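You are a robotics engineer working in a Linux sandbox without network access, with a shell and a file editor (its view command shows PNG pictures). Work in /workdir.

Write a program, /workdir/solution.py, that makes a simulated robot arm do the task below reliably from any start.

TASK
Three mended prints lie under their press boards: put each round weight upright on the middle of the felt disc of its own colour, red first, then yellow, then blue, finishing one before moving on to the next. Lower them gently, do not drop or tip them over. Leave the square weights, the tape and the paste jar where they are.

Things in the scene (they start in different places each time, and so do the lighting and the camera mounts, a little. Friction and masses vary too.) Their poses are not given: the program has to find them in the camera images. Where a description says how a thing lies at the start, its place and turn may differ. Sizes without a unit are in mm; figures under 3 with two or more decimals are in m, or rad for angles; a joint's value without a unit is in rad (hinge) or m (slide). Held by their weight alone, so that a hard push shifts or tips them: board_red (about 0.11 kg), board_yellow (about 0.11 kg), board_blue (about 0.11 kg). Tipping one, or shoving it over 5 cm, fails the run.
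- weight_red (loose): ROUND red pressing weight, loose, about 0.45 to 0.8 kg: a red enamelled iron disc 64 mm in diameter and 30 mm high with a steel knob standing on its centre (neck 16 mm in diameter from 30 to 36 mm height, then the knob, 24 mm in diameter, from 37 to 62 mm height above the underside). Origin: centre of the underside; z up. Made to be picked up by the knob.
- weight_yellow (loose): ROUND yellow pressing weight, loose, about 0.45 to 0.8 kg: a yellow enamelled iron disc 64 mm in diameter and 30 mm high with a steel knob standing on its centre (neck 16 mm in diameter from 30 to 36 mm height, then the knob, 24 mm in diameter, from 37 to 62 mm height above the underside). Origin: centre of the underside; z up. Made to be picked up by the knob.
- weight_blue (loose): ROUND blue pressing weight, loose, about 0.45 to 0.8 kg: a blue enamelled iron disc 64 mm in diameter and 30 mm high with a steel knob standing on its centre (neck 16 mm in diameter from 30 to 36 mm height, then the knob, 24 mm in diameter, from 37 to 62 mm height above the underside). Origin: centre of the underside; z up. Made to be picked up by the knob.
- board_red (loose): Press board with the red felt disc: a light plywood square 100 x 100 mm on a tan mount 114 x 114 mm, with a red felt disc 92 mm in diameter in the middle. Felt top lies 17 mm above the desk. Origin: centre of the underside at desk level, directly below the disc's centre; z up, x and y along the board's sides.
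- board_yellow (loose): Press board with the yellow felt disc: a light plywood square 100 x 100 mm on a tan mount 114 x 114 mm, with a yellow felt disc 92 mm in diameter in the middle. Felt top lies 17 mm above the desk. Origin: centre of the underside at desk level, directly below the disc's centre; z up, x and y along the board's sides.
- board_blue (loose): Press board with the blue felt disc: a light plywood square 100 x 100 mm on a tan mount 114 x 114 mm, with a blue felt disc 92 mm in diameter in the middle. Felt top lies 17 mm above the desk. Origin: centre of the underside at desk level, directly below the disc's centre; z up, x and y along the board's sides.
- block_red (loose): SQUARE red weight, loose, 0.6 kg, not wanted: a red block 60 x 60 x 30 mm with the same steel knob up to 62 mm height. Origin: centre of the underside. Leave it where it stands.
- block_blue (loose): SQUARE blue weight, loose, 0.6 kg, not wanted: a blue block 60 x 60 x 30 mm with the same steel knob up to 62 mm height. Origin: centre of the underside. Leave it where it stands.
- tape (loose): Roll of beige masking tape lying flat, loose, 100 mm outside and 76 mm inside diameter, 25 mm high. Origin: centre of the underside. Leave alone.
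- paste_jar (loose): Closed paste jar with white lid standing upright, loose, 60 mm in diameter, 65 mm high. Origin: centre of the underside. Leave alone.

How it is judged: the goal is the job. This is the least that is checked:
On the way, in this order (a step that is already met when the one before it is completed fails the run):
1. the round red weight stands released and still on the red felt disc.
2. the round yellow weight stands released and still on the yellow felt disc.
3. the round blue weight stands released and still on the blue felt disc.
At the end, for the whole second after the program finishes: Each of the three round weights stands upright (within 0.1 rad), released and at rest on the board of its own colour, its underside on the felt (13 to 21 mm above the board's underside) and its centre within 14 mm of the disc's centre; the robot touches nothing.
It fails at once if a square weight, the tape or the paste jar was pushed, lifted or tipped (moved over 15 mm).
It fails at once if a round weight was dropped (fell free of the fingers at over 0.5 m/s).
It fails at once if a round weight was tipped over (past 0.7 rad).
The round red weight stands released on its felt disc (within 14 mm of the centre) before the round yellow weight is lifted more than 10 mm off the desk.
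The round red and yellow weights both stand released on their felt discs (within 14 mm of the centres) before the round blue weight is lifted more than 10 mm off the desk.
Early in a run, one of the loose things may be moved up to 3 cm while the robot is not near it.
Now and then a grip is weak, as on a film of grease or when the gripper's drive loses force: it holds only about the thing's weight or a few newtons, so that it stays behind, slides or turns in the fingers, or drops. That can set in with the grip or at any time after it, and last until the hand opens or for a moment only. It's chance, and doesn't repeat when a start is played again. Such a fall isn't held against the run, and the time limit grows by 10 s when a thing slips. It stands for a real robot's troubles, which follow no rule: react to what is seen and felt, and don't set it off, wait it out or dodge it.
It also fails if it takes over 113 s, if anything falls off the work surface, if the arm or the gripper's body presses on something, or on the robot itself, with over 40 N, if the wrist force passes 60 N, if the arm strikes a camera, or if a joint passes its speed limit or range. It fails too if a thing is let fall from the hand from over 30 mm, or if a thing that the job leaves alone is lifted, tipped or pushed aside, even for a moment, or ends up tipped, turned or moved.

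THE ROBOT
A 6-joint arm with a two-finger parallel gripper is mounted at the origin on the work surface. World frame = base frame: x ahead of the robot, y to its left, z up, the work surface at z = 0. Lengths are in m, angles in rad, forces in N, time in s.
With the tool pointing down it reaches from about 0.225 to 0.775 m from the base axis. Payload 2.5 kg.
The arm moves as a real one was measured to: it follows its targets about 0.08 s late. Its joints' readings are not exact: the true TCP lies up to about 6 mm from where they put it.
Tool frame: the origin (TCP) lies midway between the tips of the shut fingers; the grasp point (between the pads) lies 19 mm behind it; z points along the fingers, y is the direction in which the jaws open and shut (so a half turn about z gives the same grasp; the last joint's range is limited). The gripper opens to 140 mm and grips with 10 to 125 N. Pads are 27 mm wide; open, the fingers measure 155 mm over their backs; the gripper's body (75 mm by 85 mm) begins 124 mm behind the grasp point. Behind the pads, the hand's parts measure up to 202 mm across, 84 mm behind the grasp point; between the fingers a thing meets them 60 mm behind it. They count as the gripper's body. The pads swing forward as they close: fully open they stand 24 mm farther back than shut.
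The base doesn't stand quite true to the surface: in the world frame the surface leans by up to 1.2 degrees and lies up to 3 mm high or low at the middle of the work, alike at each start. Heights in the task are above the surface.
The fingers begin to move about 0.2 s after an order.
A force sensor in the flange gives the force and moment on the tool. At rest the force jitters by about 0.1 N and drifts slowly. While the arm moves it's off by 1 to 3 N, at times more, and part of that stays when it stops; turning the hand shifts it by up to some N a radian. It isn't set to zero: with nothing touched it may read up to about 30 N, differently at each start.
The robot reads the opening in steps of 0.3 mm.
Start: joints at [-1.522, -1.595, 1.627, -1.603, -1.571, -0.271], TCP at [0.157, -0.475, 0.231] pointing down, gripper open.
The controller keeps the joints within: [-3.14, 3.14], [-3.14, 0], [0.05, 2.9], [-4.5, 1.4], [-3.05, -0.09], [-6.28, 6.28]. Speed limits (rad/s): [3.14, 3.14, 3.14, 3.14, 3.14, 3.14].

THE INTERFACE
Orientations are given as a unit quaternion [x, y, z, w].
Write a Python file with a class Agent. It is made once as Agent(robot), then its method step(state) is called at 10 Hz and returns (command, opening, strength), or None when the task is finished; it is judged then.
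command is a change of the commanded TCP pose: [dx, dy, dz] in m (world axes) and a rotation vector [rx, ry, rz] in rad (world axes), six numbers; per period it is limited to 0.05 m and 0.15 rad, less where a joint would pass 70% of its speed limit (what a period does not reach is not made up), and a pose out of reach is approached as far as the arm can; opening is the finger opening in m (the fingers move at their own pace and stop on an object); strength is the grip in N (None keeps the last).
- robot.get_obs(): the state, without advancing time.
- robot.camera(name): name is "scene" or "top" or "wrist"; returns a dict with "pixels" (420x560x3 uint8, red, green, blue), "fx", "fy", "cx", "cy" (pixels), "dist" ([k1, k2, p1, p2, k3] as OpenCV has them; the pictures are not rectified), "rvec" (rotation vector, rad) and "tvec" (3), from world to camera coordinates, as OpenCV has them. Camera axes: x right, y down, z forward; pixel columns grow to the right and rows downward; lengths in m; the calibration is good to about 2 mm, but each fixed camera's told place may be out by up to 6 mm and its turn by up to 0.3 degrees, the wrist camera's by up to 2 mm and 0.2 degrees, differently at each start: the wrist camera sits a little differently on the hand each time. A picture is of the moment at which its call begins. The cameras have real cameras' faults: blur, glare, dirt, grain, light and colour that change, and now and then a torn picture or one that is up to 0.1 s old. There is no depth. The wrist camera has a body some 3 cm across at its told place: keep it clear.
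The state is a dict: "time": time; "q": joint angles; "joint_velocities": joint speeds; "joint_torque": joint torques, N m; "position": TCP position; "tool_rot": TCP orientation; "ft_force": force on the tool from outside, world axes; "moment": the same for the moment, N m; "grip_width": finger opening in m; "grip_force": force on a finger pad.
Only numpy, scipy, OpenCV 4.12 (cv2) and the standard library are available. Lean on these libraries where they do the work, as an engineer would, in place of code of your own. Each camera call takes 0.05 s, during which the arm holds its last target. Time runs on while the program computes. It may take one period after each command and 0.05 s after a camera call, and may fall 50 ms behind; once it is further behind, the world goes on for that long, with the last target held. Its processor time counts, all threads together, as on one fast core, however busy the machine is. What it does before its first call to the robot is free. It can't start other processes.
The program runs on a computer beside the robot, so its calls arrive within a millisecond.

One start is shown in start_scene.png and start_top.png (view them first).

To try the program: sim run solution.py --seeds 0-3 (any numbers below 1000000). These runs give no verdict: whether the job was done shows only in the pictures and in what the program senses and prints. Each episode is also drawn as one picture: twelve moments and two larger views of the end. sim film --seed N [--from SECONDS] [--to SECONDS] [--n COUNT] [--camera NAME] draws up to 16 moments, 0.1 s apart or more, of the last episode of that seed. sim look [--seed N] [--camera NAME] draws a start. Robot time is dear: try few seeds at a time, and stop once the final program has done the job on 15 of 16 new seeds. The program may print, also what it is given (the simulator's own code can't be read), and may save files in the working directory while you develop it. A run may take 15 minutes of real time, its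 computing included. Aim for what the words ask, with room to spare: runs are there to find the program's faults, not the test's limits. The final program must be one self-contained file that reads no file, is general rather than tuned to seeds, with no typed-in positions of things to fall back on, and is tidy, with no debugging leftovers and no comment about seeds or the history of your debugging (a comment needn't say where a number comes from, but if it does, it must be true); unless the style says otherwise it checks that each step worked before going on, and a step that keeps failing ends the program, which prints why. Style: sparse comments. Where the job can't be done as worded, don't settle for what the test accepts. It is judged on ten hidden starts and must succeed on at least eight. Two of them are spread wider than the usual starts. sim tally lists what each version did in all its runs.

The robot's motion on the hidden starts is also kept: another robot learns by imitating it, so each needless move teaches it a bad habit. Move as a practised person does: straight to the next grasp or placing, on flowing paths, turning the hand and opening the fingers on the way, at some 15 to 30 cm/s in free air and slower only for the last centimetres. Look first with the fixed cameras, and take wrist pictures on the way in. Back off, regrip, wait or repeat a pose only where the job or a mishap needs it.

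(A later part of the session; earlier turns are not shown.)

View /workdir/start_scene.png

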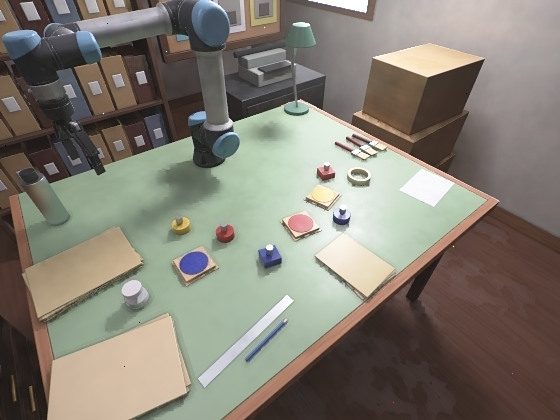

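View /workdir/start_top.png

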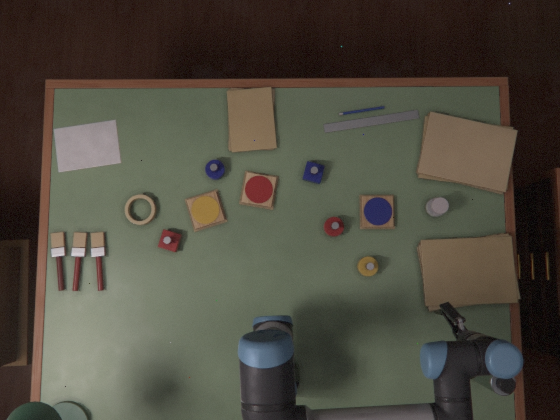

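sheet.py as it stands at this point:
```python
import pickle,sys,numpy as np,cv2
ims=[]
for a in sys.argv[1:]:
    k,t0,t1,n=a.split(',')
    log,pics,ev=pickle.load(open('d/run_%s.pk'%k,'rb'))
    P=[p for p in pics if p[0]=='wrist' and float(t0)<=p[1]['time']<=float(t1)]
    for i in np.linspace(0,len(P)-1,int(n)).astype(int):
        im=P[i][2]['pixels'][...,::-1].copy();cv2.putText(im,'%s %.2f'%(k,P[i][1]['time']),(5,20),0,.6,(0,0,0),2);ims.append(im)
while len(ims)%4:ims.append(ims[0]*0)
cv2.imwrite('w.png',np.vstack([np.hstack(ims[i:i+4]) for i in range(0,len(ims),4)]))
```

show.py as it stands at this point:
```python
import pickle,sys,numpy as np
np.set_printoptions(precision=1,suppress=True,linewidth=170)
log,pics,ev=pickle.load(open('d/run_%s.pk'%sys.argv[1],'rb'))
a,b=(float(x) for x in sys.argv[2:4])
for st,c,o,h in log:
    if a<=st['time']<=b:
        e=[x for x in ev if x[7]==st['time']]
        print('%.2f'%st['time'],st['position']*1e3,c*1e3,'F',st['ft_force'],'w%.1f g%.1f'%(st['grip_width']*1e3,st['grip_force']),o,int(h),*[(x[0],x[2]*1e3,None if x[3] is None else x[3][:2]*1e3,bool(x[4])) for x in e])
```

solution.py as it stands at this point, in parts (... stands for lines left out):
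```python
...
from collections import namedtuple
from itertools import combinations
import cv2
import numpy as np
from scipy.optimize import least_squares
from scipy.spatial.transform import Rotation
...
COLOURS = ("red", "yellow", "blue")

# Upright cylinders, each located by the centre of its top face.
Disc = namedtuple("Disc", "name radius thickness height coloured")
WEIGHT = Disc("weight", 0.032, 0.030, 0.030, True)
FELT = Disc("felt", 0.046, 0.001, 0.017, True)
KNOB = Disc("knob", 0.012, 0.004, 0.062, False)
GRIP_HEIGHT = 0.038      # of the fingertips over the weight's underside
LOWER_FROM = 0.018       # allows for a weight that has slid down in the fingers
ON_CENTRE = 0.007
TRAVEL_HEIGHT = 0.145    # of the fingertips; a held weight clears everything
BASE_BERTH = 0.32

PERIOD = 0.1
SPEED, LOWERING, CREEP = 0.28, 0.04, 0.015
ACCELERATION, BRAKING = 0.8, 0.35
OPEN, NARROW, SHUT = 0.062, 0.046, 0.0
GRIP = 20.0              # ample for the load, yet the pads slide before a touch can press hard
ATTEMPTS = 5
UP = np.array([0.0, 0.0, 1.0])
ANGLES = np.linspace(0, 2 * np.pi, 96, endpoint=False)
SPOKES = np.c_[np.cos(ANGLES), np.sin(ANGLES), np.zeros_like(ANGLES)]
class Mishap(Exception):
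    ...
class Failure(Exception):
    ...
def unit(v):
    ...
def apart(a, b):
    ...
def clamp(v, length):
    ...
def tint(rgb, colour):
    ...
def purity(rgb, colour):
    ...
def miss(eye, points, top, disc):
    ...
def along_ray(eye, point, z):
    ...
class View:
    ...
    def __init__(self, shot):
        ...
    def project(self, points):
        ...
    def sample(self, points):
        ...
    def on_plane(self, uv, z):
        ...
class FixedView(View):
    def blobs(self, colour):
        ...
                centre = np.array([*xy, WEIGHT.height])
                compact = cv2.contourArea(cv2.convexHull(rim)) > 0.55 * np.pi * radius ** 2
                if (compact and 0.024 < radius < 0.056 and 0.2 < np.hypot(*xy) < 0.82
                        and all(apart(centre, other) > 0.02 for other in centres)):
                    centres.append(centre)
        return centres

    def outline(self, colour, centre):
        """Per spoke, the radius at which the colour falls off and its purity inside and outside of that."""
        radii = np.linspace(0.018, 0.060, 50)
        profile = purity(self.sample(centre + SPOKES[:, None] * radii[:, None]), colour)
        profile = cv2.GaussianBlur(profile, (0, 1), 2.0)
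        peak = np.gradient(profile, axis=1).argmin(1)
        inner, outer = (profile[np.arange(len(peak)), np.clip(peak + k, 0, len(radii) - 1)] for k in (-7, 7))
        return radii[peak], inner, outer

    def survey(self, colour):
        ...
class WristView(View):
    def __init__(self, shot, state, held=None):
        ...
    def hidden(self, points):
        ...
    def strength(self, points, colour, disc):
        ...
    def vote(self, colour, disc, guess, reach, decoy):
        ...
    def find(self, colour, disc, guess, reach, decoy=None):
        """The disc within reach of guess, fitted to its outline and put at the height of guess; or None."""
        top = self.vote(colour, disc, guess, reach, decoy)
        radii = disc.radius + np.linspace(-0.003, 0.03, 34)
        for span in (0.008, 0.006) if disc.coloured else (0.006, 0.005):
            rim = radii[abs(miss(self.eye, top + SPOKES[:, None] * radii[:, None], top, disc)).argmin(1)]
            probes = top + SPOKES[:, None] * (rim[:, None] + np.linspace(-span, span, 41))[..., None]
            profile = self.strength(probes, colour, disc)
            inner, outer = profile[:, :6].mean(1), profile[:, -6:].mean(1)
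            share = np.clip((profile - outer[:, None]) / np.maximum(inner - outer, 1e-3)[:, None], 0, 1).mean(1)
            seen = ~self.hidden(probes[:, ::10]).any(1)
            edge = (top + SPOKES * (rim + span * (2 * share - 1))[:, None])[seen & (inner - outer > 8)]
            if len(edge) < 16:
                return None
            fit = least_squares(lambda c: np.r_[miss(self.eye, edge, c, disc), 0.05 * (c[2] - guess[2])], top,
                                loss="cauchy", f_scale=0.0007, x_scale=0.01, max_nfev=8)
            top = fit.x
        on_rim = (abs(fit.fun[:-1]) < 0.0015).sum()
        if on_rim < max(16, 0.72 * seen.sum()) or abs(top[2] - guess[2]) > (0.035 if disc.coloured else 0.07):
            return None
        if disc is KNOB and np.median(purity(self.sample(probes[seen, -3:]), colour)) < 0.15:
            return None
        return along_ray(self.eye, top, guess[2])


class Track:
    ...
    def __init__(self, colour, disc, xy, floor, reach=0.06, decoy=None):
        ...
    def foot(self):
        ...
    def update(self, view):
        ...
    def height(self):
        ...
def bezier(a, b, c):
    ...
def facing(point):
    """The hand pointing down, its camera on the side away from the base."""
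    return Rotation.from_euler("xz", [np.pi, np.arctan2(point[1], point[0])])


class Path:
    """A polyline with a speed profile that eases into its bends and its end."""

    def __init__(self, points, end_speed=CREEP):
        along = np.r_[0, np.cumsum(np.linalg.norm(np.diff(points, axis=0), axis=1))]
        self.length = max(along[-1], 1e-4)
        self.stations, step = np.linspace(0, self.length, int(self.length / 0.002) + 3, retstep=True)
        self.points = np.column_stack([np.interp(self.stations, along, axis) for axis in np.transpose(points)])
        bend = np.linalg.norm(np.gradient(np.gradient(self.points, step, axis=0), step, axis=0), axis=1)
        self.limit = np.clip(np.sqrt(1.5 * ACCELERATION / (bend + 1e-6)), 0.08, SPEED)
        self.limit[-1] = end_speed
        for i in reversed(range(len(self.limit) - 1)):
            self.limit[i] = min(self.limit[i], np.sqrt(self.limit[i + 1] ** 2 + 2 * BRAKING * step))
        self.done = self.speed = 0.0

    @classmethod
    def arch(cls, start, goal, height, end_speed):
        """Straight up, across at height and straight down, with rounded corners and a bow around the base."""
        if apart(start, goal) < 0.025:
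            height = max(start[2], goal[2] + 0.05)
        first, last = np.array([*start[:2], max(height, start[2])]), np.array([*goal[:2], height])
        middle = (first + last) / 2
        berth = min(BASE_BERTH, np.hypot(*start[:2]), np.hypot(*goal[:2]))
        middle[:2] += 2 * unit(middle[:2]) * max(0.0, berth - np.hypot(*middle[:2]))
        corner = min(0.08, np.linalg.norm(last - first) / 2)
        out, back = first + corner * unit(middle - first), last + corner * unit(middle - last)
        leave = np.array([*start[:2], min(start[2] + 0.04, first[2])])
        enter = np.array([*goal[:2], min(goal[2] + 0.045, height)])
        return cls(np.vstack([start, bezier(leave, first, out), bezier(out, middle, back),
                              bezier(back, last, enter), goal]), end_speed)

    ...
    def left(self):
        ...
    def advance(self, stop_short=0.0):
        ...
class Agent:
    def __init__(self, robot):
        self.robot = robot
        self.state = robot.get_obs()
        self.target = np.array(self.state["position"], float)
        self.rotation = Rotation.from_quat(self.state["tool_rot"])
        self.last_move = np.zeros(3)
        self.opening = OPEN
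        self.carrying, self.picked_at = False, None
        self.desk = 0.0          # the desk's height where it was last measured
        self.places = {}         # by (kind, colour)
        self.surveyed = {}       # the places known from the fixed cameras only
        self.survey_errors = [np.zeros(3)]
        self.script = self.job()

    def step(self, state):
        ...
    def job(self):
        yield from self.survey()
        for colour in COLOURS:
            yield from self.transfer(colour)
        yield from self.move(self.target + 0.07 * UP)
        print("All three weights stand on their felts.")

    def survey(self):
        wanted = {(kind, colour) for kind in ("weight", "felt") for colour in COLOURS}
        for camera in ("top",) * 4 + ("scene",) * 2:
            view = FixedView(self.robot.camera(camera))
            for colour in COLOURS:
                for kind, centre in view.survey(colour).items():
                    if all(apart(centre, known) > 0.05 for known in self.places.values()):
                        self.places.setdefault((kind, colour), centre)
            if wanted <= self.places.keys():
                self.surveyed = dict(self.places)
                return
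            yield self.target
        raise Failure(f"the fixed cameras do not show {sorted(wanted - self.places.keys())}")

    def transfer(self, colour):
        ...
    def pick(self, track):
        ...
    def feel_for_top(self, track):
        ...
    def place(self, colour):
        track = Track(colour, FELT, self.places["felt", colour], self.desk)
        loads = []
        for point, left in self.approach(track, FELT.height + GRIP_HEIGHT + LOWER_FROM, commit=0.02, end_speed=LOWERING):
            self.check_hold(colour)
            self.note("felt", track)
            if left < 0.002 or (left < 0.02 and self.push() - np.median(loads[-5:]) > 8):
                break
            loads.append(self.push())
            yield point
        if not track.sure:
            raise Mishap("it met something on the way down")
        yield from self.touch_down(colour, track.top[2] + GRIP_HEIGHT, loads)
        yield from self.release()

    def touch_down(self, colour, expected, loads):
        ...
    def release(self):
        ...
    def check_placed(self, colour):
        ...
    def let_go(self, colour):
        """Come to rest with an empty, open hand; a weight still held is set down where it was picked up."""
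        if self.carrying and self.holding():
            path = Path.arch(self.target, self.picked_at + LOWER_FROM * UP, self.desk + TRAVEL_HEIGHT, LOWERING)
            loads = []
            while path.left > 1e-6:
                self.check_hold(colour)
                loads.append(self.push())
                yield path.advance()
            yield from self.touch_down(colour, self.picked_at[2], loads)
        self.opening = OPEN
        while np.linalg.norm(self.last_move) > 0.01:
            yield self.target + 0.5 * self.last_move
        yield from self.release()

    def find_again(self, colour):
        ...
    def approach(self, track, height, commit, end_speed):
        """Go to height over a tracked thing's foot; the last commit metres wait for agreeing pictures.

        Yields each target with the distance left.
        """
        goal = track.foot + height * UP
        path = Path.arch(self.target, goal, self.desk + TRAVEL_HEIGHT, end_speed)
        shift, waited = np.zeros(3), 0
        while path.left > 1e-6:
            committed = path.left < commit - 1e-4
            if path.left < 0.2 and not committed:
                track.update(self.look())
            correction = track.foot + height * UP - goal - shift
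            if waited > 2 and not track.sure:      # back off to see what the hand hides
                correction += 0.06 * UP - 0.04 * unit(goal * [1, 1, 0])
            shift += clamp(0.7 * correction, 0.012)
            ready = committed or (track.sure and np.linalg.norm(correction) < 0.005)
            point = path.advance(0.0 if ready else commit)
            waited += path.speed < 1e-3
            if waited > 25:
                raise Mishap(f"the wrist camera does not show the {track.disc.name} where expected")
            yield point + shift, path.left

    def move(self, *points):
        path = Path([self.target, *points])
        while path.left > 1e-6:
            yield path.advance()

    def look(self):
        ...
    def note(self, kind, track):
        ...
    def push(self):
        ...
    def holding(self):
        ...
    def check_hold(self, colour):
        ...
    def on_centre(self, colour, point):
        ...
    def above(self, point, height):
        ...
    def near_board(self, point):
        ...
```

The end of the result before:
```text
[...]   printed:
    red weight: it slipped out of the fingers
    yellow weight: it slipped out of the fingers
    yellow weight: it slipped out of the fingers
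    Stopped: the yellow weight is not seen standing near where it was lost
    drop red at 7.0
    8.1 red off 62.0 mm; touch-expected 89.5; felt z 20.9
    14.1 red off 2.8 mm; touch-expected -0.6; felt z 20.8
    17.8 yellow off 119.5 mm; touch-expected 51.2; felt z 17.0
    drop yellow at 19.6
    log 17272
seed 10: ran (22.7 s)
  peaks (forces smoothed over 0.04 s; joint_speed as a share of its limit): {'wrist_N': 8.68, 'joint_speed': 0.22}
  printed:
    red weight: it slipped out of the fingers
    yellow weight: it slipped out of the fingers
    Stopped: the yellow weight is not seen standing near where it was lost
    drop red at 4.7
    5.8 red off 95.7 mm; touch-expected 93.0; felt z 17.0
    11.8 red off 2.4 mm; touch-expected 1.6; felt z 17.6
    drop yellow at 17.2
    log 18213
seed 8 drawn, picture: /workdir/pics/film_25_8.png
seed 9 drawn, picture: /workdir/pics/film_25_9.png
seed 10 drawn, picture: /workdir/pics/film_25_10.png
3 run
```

```bash
cd /workdir; python3 sheet.py 23652,17.5,21,4 17272,20.3,26,4 18213,17.9,26,4; python3 show.py 23652 17.6 21; python3 show.py 17272 16.3 17.8;python3 show.py 17272 19.4 20.6
```

View /workdir/w.png

```text
17.60 [547.7  60.8 204.4] [546.3  60.8 205.3] F [ 4.4  1.4 13.9] w62.0 g0.0 0.062 0
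17.70 [546.6  60.8 205.2] [546.3  60.8 205.3] F [ 4.7  2.  13.7] w62.0 g0.0 0.062 0 ('yellow', array([551.5, 105.4,  67.3]), array([551.5, 105.4]), False)
17.85 [546.3  60.8 205.3] [547.2  65.8 199.1] F [ 5.1  1.5 13.6] w62.0 g0.0 0.062 0 ('yellow', array([551.4, 105.6,  67.3]), array([551.4, 105.6]), True) ('yellow', array([554.6, 104. ,  84.3]), array([554.6, 104. ]), False)
18.05 [546.8  62.4 203.5] [549.2  75.9 186.6] F [ 5.6  1.6 14.4] w62.0 g0.0 0.062 0 ('yellow', array([554.7, 104.4,  84.3]), array([554.7, 104.4]), True)
18.20 [548.1  68.8 195.4] [551.9  89.9 167.3] F [ 5.5 -0.6 15.8] w62.0 g0.0 0.062 0 ('yellow', array([554.7, 104.4,  84.3]), array([554.9, 105.2]), True)
18.35 [550.5  80.1 180.9] [553.9 100.4 143.2] F [ 4.   1.2 17.5] w62.0 g0.0 0.062 0 ('yellow', array([554.9, 105.2,  84.3]), array([555.3, 107.1]), True)
18.50 [553.1  93.  160.2] [555.  105.7 121.4] F [ 5.4  0.9 17.2] w62.0 g0.0 0.062 0 ('yellow', array([555.3, 107.1,  84.3]), array([556.5, 108.2]), True)
18.65 [554.7 102.  136.7] [556.1 107.7 102.6] F [ 6.3  1.7 16.3] w62.0 g0.0 0.062 0 ('yellow', array([556.5, 108.2,  84.3]), array([557.2, 110. ]), True)
18.80 [555.7 106.3 115.8] [556.4 108.   87.4] F [ 6.4  2.  16.5] w62.0 g0.0 0.046 0 ('yellow', array([556.5, 108.2,  84.3]), None, True)
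18.95 [556.4 107.8  98. ] [556.5 108.1  75.6] F [ 4.8  2.4 16. ] w62.0 g0.0 0.046 0
19.05 [556.4 108.   84.7] [556.5 108.2  67.4] F [ 4.5  2.4 14.7] w62.0 g0.0 0.046 0
19.15 [556.4 108.1  73.7] [556.5 108.2  62.7] F [ 5.   1.7 14.1] w46.1 g0.0 0.046 0
19.25 [556.3 108.2  66.3] [556.5 108.2  61.2] F [ 4.9  2.6 13.8] w45.9 g0.0 0.046 0
19.35 [556.4 108.2  62.4] [556.5 108.2  60.3] F [ 5.7  1.6 15. ] w45.9 g0.0 0.046 0
19.45 [556.7 108.   61.3] [556.1 108.1  58.8] F [ 2.9  1.1 24.6] w46.1 g4.6 0.046 0
19.55 [557.1 107.8  60.9] [559.2 108.   68.9] F [ 2.4 -0.3 31.9] w46.1 g8.6 0.046 0
19.65 [557.2 107.9  62.7] [559.2 108.   68.9] F [ 4.1  2.6 14. ] w45.9 g0.0 0.0 0
19.75 [559.3 108.   68.5] [559.2 108.   68.9] F [ 5.5  1.8 15.1] w45.9 g0.0 0.0 0
19.85 [559.3 108.   69. ] [559.2 108.   68.9] F [ 5.4  2.  13.8] w45.9 g0.0 0.0 0
19.95 [559.2 108.   68.9] [559.2 108.   68.9] F [ 5.   1.8 13.7] w23.6 g0.0 0.0 0
20.05 [559.2 108.   68.9] [559.2 108.   68.9] F [ 4.8  2.  13.6] w0.8 g0.0 0.062 0
20.15 [559.2 107.9  68.9] [559.2 108.   68.9] F [ 5.1  1.8 13.7] w0.0 g0.0 0.062 0
20.25 [559.2 108.   68.9] [559.2 108.   68.9] F [ 5.   1.8 13.7] w0.0 g0.0 0.062 0
20.35 [559.2 108.   68.9] [559.2 108.   68.9] F [ 4.9  1.8 13.6] w22.2 g0.0 0.062 0
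20.45 [559.2 108.   68.9] [559.2 108.   68.9] F [ 4.8  1.7 13.8] w47.3 g0.0 0.062 0 ('yellow', array([603.8,  95.9,  67.3]), array([603.8,  95.9]), False)
20.60 [559.2 108.   68.9] [559.7 109.   76.9] F [ 4.8  1.7 13.7] w62.0 g0.0 0.062 0 ('yellow', array([603.7,  95.4,  67.3]), array([603.7,  95.4]), True) ('yellow', array([606.7,  98.9,  84.3]), array([606.7,  98.9]), False)
20.80 [559.1 108.3  71.2] [559.4 108.7  92.9] F [ 4.6  1.5 13. ] w62.0 g0.0 0.062 0 ('yellow', array([606.1,  98. ,  84.3]), array([606.1,  98. ]), True)
20.95 [559.2 108.8  81.5] [560.  109.1 116.6] F [ 5.6  2.  12.4] w62.0 g0.0 0.062 0 ('yellow', array([606.7,  98.9,  84.3]), array([606.9,  99.4]), True)
16.35 [567.9 -61.3  78.5] [568.1 -61.5  55.8] F [ -9.3  -4.2 -11.5] w62.0 g0.0 0.062 0
16.45 [568.  -61.5  64.9] [568.1 -61.5  47.4] F [ -9.5  -1.8 -13.4] w62.0 g0.0 0.062 0
16.55 [568.  -61.5  53.9] [568.1 -61.5  42.6] F [ -9.1  -5.  -13.9] w62.0 g0.0 0.0 0
16.65 [568.  -61.5  46.4] [568.1 -61.5  41.1] F [ -9.4  -3.7 -13. ] w62.0 g0.0 0.0 0
16.75 [568.  -61.5  42.4] [568.1 -61.5  40.2] F [-10.1  -3.9 -13.3] w62.0 g0.0 0.0 0
16.85 [568.1 -61.5  40.9] [568.1 -61.5  40.2] F [ -9.4  -4.  -12.6] w39.8 g0.0 0.0 0
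16.95 [568.4 -61.5  40.5] [568.1 -61.5  48.2] F [-10.   -2.4  -7.8] w22.5 g21.5 0.0 1
17.05 [567.5 -61.3  42.2] [568.1 -61.5  64.2] F [-11.2  -3.4 -22.1] w22.5 g20.6 0.0 1
17.15 [567.4 -61.3  51.8] [568.2 -61.7  88.2] F [ -9.2  -3.8 -19.1] w22.5 g19.6 0.0 1
17.25 [567.7 -61.5  69.9] [568.2 -61.8 100.2] F [-10.4  -3.2 -14.1] w11.1 g0.0 0.062 1
17.35 [568.6 -62.   90.5] [568.3 -61.9 106.2] F [ -9.9  -4.9 -12. ] w0.0 g0.0 0.062 1
17.45 [568.6 -62.  101.6] [568.3 -61.9 106.2] F [ -9.5  -3.9 -11.4] w0.0 g0.0 0.062 0
17.55 [568.5 -62.  106.1] [568.3 -61.9 106.2] F [ -9.7  -4.2 -12. ] w22.2 g0.0 0.062 0
17.65 [568.3 -62.  106.3] [568.3 -61.9 106.2] F [-10.   -4.  -12.6] w47.3 g0.0 0.062 0 ('yellow', array([568.5, -63.3,  64.2]), array([568.5, -63.3]), False)
17.80 [568.3 -61.9 106.2] [568.3 -63.2  99. ] F [ -9.7  -3.6 -12.5] w62.0 g0.0 0.062 0 ('yellow', array([568.4, -63.3,  64.2]), array([568.4, -63.3]), True) ('yellow', array([568.3, -63.3,  64.2]), array([568.3, -63.3]), False)
19.45 [571.7 -72.6 120.1] [ 584.5 -103.8  145. ] F [-11.   -0.4 -21.4] w22.5 g21.1 0.0 1 ('yellow', array([ 609.5, -179.8,   19.2]), array([ 609.5, -179.8]), True)
19.60 [578.9 -88.8 136.7] [ 592.8 -129.3  146.9] F [-12.1  -1.5 -21.2] w22.5 g21.1 0.0 1 ('yellow', array([ 609.3, -179.9,   19. ]), array([ 609.3, -179.9]), True)
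19.75 [ 586.9 -111.1  145. ] [ 599.8 -151.1  144.2] F [-10.3  -0.1 -18.7] w22.5 g21.2 0.0 1 ('yellow', array([ 609.2, -180.1,   18.1]), array([ 608.9, -180.5]), True)
19.90 [ 595.  -135.8  145.8] [ 605.2 -168.8  138.1] F [-10.   -2.4 -12.3] w27.8 g0.0 0.0 1 ('yellow', array([ 608.8, -180.5,   18.3]), array([ 608.5, -180.5]), True)
20.05 [ 601.6 -156.4  142.4] [ 608.2 -179.1  127. ] F [ -8.5  -1.8 -13.3] w18.1 g0.0 0.0 1 ('yellow', array([ 608.5, -180.6,   18.3]), array([ 608.3, -180.6]), True)
20.20 [ 606.3 -172.   134.9] [ 609.7 -184.3  121.4] F [ -9.1  -2.9 -11.5] w0.0 g0.0 0.062 1 ('yellow', array([ 608.3, -180.5,   18.6]), array([ 607.6, -180.5]), True)
20.35 [ 608.6 -180.7  125.3] [ 609.7 -184.3  121.4] F [ -9.4  -3.5 -12.7] w0.0 g0.0 0.062 0
20.45 [ 609.4 -184.   121.6] [ 609.7 -184.3  121.4] F [ -9.3  -4.4 -12.8] w0.0 g0.0 0.062 0
20.55 [ 609.6 -184.4  121.3] [ 609.7 -184.3  121.4] F [-10.   -4.7 -12.3] w22.2 g0.0 0.062 0
```

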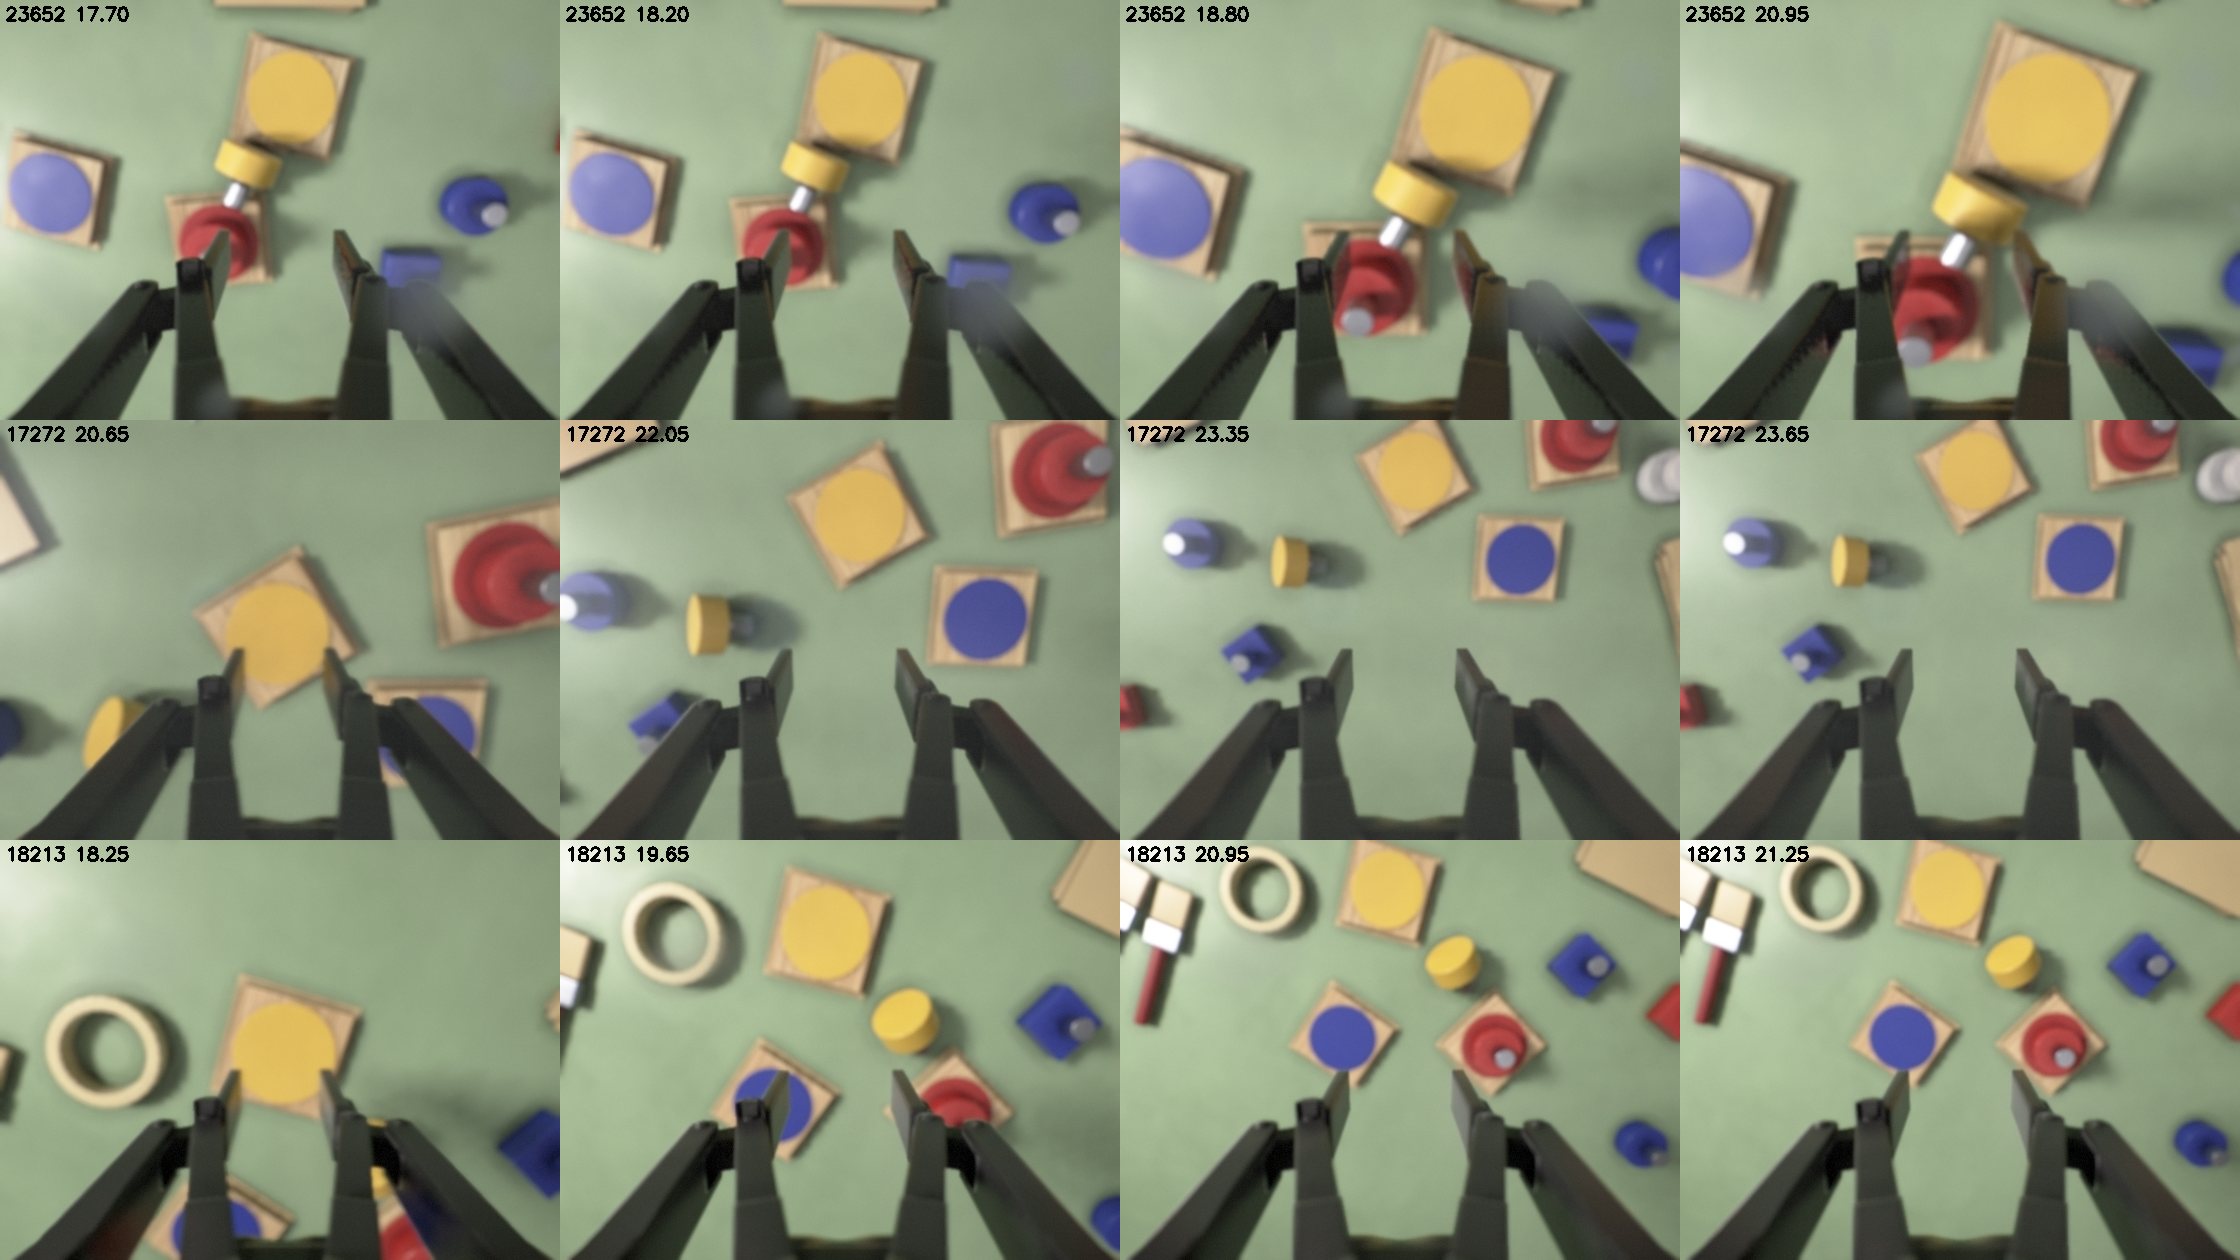

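```bash
cd /workdir; python3 - <<'E'
s=open('solution.py').read()
def rep(a,b):
    global s
    assert s.count(a)==1,a
    s=s.replace(a,b)
rep('''BASE_BERTH = 0.32
''','''CARRY_HEIGHT = 0.086     # a held weight clears the boards and the tape, but not knobs or the jar
KNOB_BERTH, JAR_BERTH, BASE_BERTH = 0.09, 0.11, 0.32
''')
rep('''KNOB_HEIGHT''' if 0 else '''GRIP_HEIGHT = 0.038''','''JAR_HEIGHT = 0.065
GRIP_HEIGHT = 0.038''')
rep('''    def outline(self, colour, centre):''','''    def white_lids(self):
        """Centres of white patches about the size of the jar's lid."""
        white = self.rgb.min(-1) + 5
        small, large = (cv2.getStructuringElement(cv2.MORPH_ELLIPSE, (size, size)) for size in (13, 29))
        contrast = cv2.erode(white, small) / cv2.morphologyEx(white, cv2.MORPH_OPEN, large)
        centres = cv2.connectedComponentsWithStats((contrast > 1.2).astype(np.uint8))[3][1:]
        return [lid for lid in self.on_plane(centres, JAR_HEIGHT) if 0.2 < np.hypot(*lid[:2]) < 0.9]

    def outline(self, colour, centre):''')
rep("np.median(purity(self.sample(probes[seen, -3:]), colour)) < 0.15","np.percentile(purity(self.sample(probes[seen, -3:]), colour), 25) < 0.2")
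rep("def arch(cls, start, goal, height, end_speed):","def arch(cls, start, goal, height, end_speed, swerve=0.0):")
rep('''        middle = (first + last) / 2
''','''        middle = (first + last) / 2 + 2 * swerve * unit(np.cross(UP, last - first))
''')
rep('''        leave = np.array([*start[:2], min(start[2] + 0.04, first[2])])
        enter = np.array([*goal[:2], min(goal[2] + 0.045, height)])
''','''        leave = start + min(0.45 * (first[2] - start[2]), 0.04) * UP
        enter = goal + np.clip(height - goal[2] - 0.015, 0.0, 0.045) * UP
''')
rep('''        self.surveyed = {} ''','''        self.lids = []
        self.surveyed = {} ''')
rep('''            for colour in COLOURS:
                for kind''','''            if camera == "top":
                self.lids += view.white_lids()
            for colour in COLOURS:
                for kind''')
rep("commit=0.02, end_speed=LOWERING","commit=0.006, end_speed=LOWERING")
rep('''        path = Path.arch(self.target, goal, self.desk + TRAVEL_HEIGHT, end_speed)
''','''        path = self.route(goal, end_speed, track.colour)
''')
rep('''Path.arch(self.target, self.picked_at + LOWER_FROM * UP, self.desk + TRAVEL_HEIGHT, LOWERING)''','''self.route(self.picked_at + LOWER_FROM * UP, LOWERING, colour)''')
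rep('''    def move(self, *points):''','''    def route(self, goal, end_speed, colour):
        """A weight is carried low if a slight swerve keeps it off all tall things; otherwise go over them."""
        tall = [(centre, KNOB_BERTH) for (kind, other), centre in self.places.items()
                if kind == "block" or (kind == "weight" and other != colour)]
        tall += [(lid, JAR_BERTH) for lid in self.lids]
        all_known = self.lids and {("block", "red"), ("block", "blue")} <= self.places.keys()
        if self.carrying and all_known:
            for share in (0.0, 0.05, -0.05, 0.1, -0.1, 0.15, -0.15, 0.2, -0.2):
                path = Path.arch(self.target, goal, self.desk + CARRY_HEIGHT, end_speed, share * apart(self.target, goal))
                ground = path.points[:, :2]
                if (np.linalg.norm(ground, axis=1).max() < 0.74
                        and all(np.linalg.norm(ground - centre[:2], axis=1).min() > berth for centre, berth in tall)):
                    return path
        return Path.arch(self.target, goal, self.desk + TRAVEL_HEIGHT, end_speed)

    def move(self, *points):''')
open('solution.py','w').write(s)
E
cat > t6.py <<'E'
from solution import *
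import solution as S
import pickle,glob,time
np.set_printoptions(precision=3,suppress=True,linewidth=170)
tops=[pickle.load(open(f,'rb'))['top'] for f in sorted(glob.glob('d/cap*'))]+[pickle.load(open('d/run_%s.pk'%k,'rb'))[1][0][2] for k in (23652,17272,18213)]
for sh in tops:
    class R:
        def get_obs(s):return dict(position=np.zeros(3),tool_rot=[1,0,0,0])
        def camera(s,n):return sh
    a=Agent(R());t=time.time();list(a.survey());t=time.time()-t;a.carrying=True;o=[]
    for c in COLOURS:
        a.target=a.above(a.places['weight',c],.038);g=a.above(a.places['felt',c],.073)
        p=a.route(g,.04,c);o.append('%.0f/%.2f'%(p.points[:,2].max()*1e3,np.linalg.norm(np.diff(p.points[:,:2],axis=0),axis=1).sum()/apart(a.target,g)));a.places['weight',c]=g
    print(np.array(a.lids)[:,:2].tolist().__repr__()[:0],np.array(a.lids)[:,:2].ravel(),o,'%.2f'%t)
# knob ring purity
src=open('solution.py').read().replace("        if disc is KNOB and np.perc","        if disc is KNOB: L.append(round(float(np.percentile(purity(self.sample(probes[seen, -3:]), colour), 25)),2))\n        if disc is KNOB and np.perc")
exec(src)
for f in sorted(glob.glob('d/run*')):
  log,pics,ev=pickle.load(open(f,'rb'));L=[]
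  W=[p for p in pics if p[0]=='wrist']
  for e in ev:
    if e[1]<.04 and e[3] is not None:
        _,st,sh=min(W,key=lambda p:np.linalg.norm(p[1]['position']-e[5]))
        WristView(sh,st).find(e[0],KNOB,e[2]+(.032*UP if e[1]>.02 else 0),.03)
  print(f,len(L),sorted(L)[:14])
E
python3 t6.py
```

```text
 [ 0.686  0.083  0.589  0.418  0.564  0.493  0.59  -0.435  0.558  0.072  0.371  0.716  0.426  0.632  0.424  0.567  0.463 -0.023  0.398  0.807  0.348  0.648  0.333  0.585
  0.22  -0.829  0.201 -0.615  0.135 -0.883  0.066 -0.478  0.052 -0.569  0.021 -0.562  0.011 -0.811  0.017 -0.872 -0.005  0.785 -0.002 -0.641 -0.025 -0.529 -0.088  0.763
 -0.064 -0.827 -0.085  0.625 -0.074 -0.546 -0.076 -0.568 -0.074 -0.703] ['145/1.00', '145/1.00', '145/1.00'] 0.21
 [ 0.682  0.086  0.68   0.07   0.601 -0.065  0.589 -0.437  0.549  0.445  0.468  0.038  0.367  0.708  0.422  0.623  0.414  0.561  0.362  0.639  0.32   0.576  0.173  0.834
  0.122 -0.713  0.053 -0.492  0.059 -0.59  -0.029 -0.536 -0.015 -0.631 -0.116  0.766 -0.105  0.613 -0.092 -0.551 -0.09  -0.714] ['86/1.00', '145/1.00', '86/1.00'] 0.15
 [ 0.58  -0.512  0.558  0.489  0.553  0.272  0.521 -0.448  0.53   0.115  0.501  0.522  0.485  0.19   0.481  0.128  0.388  0.713  0.419  0.633  0.422  0.567  0.336  0.583
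  0.062 -0.582  0.053 -0.471  0.016 -0.842 -0.025 -0.519 -0.011 -0.62  -0.069 -0.712 -0.074 -0.819] ['145/1.00', '145/1.00', '145/1.00'] 0.14
 [ 0.613 -0.169  0.594 -0.09   0.591  0.467  0.55  -0.429  0.498 -0.082  0.504  0.336  0.448  0.053  0.4    0.707  0.325  0.731  0.27  -0.848  0.306  0.6    0.342  0.664
  0.264  0.713  0.247  0.712  0.159 -0.65   0.115 -0.839  0.084 -0.497 -0.021 -0.537 -0.009 -0.632 -0.089 -0.535 -0.096 -0.441 -0.096 -0.343 -0.1   -0.498] ['145/1.00', '145/1.00', '145/1.00'] 0.14
 [ 0.667  0.114  0.617  0.455  0.57   0.385  0.558  0.101  0.55  -0.483  0.524 -0.338  0.366  0.711  0.459 -0.266  0.418  0.627  0.414  0.564  0.359  0.641  0.32   0.58
  0.272  0.7    0.256  0.844  0.207  0.841  0.115  0.834  0.175 -0.614  0.053 -0.477  0.061 -0.568  0.008  0.832 -0.025 -0.823 -0.023 -0.52  -0.095  0.768 -0.07  -0.696
 -0.09   0.63 ] ['145/1.00', '145/1.00', '145/1.00'] 0.17
 [ 0.693  0.286  0.641  0.333  0.644  0.224  0.631  0.346  0.49  -0.112  0.509 -0.41   0.498  0.399  0.411 -0.396  0.425  0.696  0.426 -0.252  0.421  0.63   0.423  0.566
  0.328  0.716  0.349  0.648  0.32   0.586  0.17  -0.656 -0.015 -0.634 -0.028 -0.538 -0.088 -0.65  -0.079  0.754 -0.103 -0.467] ['145/1.00', '145/1.00', '145/1.00'] 0.13
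 [ 0.674  0.054  0.608  0.081  0.571  0.179  0.525  0.114  0.539  0.441  0.552 -0.473  0.509  0.028  0.474 -0.028  0.482 -0.335  0.363  0.707  0.392  0.628  0.41   0.56
  0.38   0.806  0.356  0.493  0.327  0.577  0.381 -0.794  0.298  0.803  0.319 -0.801  0.263  0.814  0.261  0.784  0.231  0.813  0.144  0.79   0.146 -0.832  0.118 -0.717
  0.055  0.782  0.043 -0.6   -0.011 -0.541 -0.016 -0.533 -0.051 -0.669 -0.062  0.691 -0.087  0.786 -0.096  0.625 -0.109  0.788] ['145/1.00', '145/1.00', '145/1.00'] 0.19
 [ 0.552  0.571  0.58  -0.424  0.452  0.592  0.485  0.05   0.37   0.709  0.33   0.578  0.344  0.64   0.243  0.835  0.231  0.792  0.171  0.831  0.062 -0.487  0.062 -0.606
  0.051 -0.56  -0.013 -0.531 -0.039 -0.662 -0.018 -0.818 -0.094  0.754 -0.093  0.624 -0.127  0.797] ['86/1.00', '86/1.08', '145/1.00'] 0.20
 [ 0.702 -0.001  0.577  0.422  0.56   0.053  0.572 -0.439  0.501 -0.133  0.374  0.711  0.41   0.63   0.353  0.576  0.424  0.262  0.068 -0.895  0.045 -0.478  0.05  -0.593
  0.002 -0.558 -0.021 -0.533 -0.055 -0.67  -0.048 -0.531 -0.092  0.751 -0.09   0.628 -0.12   0.779] ['145/1.00', '145/1.00', '145/1.00'] 0.18
 [ 0.554 -0.269  0.557  0.437  0.517 -0.466  0.513 -0.326  0.499  0.357  0.486  0.308  0.366  0.715  0.421  0.567  0.425  0.631  0.375  0.798  0.354  0.648  0.33   0.585
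  0.315  0.839  0.18  -0.657  0.188 -0.835  0.203  0.794  0.19   0.8    0.15  -0.821  0.137 -0.7    0.175  0.79   0.157  0.79   0.131  0.814  0.076 -0.596  0.025 -0.808
  0.002 -0.54  -0.001 -0.619 -0.019 -0.812  0.027  0.815  0.027  0.795 -0.043  0.82  -0.049  0.777 -0.086 -0.541 -0.093 -0.828 -0.089 -0.329 -0.095 -0.569] ['145/1.00', '145/1.00', '145/1.00'] 0.19
 [ 0.677  0.007  0.661 -0.134  0.625 -0.023  0.55   0.078  0.553  0.397  0.54   0.388  0.554 -0.456  0.505  0.455  0.368  0.715  0.467  0.515  0.421  0.632  0.417  0.567
  0.269  0.813  0.346  0.648  0.329  0.585  0.098 -0.892  0.067  0.797  0.045 -0.479  0.048 -0.592 -0.11   0.772 -0.107  0.621 -0.078 -0.723 -0.1   -0.539 -0.154  0.795] ['145/1.00', '145/1.00', '86/1.04'] 0.17
d/run_10662.pk 24 [0.33, 0.33, 0.34, 0.34, 0.34, 0.35, 0.35, 0.35, 0.35, 0.35, 0.35, 0.35, 0.35, 0.35]
d/run_15816.pk 17 [0.29, 0.3, 0.3, 0.3, 0.3, 0.31, 0.31, 0.31, 0.31, 0.33, 0.33, 0.34, 0.37, 0.38]
d/run_17272.pk 22 [0.3, 0.31, 0.32, 0.32, 0.32, 0.32, 0.32, 0.32, 0.32, 0.43, 0.44, 0.44, 0.44, 0.45]
d/run_18213.pk 20 [0.3, 0.31, 0.31, 0.33, 0.35, 0.35, 0.36, 0.49, 0.5, 0.5, 0.5, 0.5, 0.51, 0.51]
d/run_23652.pk 54 [0.08, 0.08, 0.08, 0.08, 0.09, 0.09, 0.09, 0.18, 0.18, 0.18, 0.19, 0.19, 0.19, 0.19]
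d/run_3479.pk 18 [0.34, 0.34, 0.35, 0.35, 0.35, 0.35, 0.35, 0.36, 0.36, 0.38, 0.39, 0.39, 0.4, 0.41]
d/run_7663.pk 19 [0.28, 0.29, 0.32, 0.33, 0.33, 0.33, 0.34, 0.36, 0.38, 0.41, 0.41, 0.43, 0.43, 0.44]
d/run_7684.pk 17 [0.35, 0.35, 0.35, 0.36, 0.37, 0.37, 0.37, 0.37, 0.37, 0.38, 0.5, 0.5, 0.52, 0.52]
d/run_8413.pk 19 [0.3, 0.33, 0.36, 0.36, 0.36, 0.37, 0.37, 0.37, 0.4, 0.4, 0.41, 0.41, 0.41, 0.45]
```

```bash
cd /workdir; python3 - <<'E'
s=open('solution.py').read()
a=s.index("    def white_lids");b=s.index("    def outline(")
s=s[:a]+'''    def white_lids(self):
        """Centres of white patches about the size of the jar's lid."""
        r, g, b = np.moveaxis(cv2.GaussianBlur(self.rgb, (0, 0), 0.7), -1, 0)
        white = np.maximum(np.minimum(np.minimum(r, b), g) - 0.6 * np.maximum(np.maximum(r, b), g), 0) + 10
        small, large = (cv2.getStructuringElement(cv2.MORPH_ELLIPSE, (size, size)) for size in (13, 29))
        around = cv2.dilate(cv2.morphologyEx(white, cv2.MORPH_OPEN, large), large)
        contrast = cv2.erode(white, small) / around
        self.c=contrast
        centres = cv2.connectedComponentsWithStats((contrast > 1.3).astype(np.uint8))[3][1:]
        return [lid for lid in self.on_plane(centres, JAR_HEIGHT) if 0.2 < np.hypot(*lid[:2]) < 0.9]

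'''+s[b:]
open('solution.py','w').write(s)
t=open('t6.py').read().split('# knob')[0]+"    v=FixedView(sh);print('     ',[round(float(v.c[int(u[1]+.5)-2:int(u[1]+.5)+3,int(u[0]+.5)-2:int(u[0]+.5)+3].max()),2) for u in v.project(np.array(v.white_lids()))])\n"
open('t6.py','w').write(t)
E
python3 t6.py
```

```text
 [ 0.591 -0.436  0.406  0.7    0.389  0.657  0.395  0.598  0.351  0.591  0.332  0.707 -0.086  0.778 -0.096 -0.468 -0.1   -0.219] ['145/1.00', '86/1.01', '86/1.00'] 0.25
      [2.14, 3.39, 1.96, 1.44, 2.38, 1.89, 1.39, 1.34, 1.31]
 [ 0.588 -0.438  0.364  0.71   0.399  0.623  0.385  0.646  0.389  0.595  0.345  0.585 -0.133  0.79  -0.12  -0.247] ['86/1.00', '86/1.00', '86/1.00'] 0.16
      [1.79, 1.83, 1.58, 1.48, 1.42, 1.88, 1.47, 1.4]
 [ 0.521 -0.448  0.403  0.678  0.4    0.614  0.392  0.599  0.351  0.592 -0.001  0.804] ['86/1.00', '86/1.09', '86/1.00'] 0.15
      [1.93, 1.61, 1.4, 1.41, 1.5, 1.37]
 [ 0.549 -0.429  0.323  0.716 -0.11  -0.174] ['86/1.00', '86/1.00', '86/1.00'] 0.15
      [1.67, 2.04, 1.46]
 [ 0.55  -0.483  0.367  0.705  0.387  0.598  0.344  0.588 -0.02  -0.672 -0.093  0.779 -0.096 -0.435 -0.102 -0.289] ['145/1.00', '86/1.00', '86/1.00'] 0.16
      [2.0, 1.84, 1.61, 2.06, 1.36, 1.45, 1.34, 1.3]
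 [ 0.51  -0.408  0.33   0.706] ['86/1.00', '86/1.00', '86/1.01'] 0.14
      [1.47, 1.99]
 [ 0.538  0.109  0.553 -0.474  0.499  0.025  0.398  0.688  0.391  0.666  0.393  0.628  0.384  0.647  0.354  0.585  0.346  0.507  0.347  0.5    0.124 -0.53  -0.056  0.767
 -0.063  0.763 -0.09   0.778] ['145/1.00', '145/1.00', '145/1.00'] 0.21
      [1.42, 1.88, 1.71, 2.17, 1.4, 1.47, 1.43, 2.06, 1.35, 1.31, 1.35, 1.34, 1.34, 1.37]
 [ 0.58  -0.425  0.544  0.576  0.379  0.701  0.394  0.613  0.386  0.592  0.341  0.585 -0.1    0.778] ['86/1.00', '86/1.08', '86/1.00'] 0.21
      [2.02, 1.41, 2.19, 1.34, 1.57, 2.31, 1.47]
 [ 0.573 -0.439  0.375  0.699  0.348  0.587  0.128 -0.53  -0.096  0.764] ['86/1.14', '86/1.05', '145/1.00'] 0.18
      [1.7, 2.17, 2.0, 1.41, 1.43]
 [ 0.556 -0.272  0.518 -0.466  0.41   0.697  0.342  0.591  0.334  0.707 -0.02  -0.81   0.028  0.819  0.028  0.833  0.027  0.795  0.001  0.778 -0.037  0.781 -0.067  0.794] ['145/1.00', '145/1.00', '145/1.00'] 0.20
      [1.9, 2.05, 1.75, 1.64, 2.28, 1.55, 1.37, 1.34, 1.57, 1.37, 1.44, 1.5]
 [ 0.679  0.037  0.555 -0.458  0.403  0.698  0.398  0.636  0.401  0.622  0.39   0.596  0.38   0.653  0.348  0.59   0.328  0.718  0.002  0.791 -0.136  0.795] ['145/1.00', '145/1.00', '86/1.04'] 0.16
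      [1.31, 1.72, 2.42, 1.6, 1.43, 1.63, 1.47, 1.78, 1.83, 1.35, 1.44]
```

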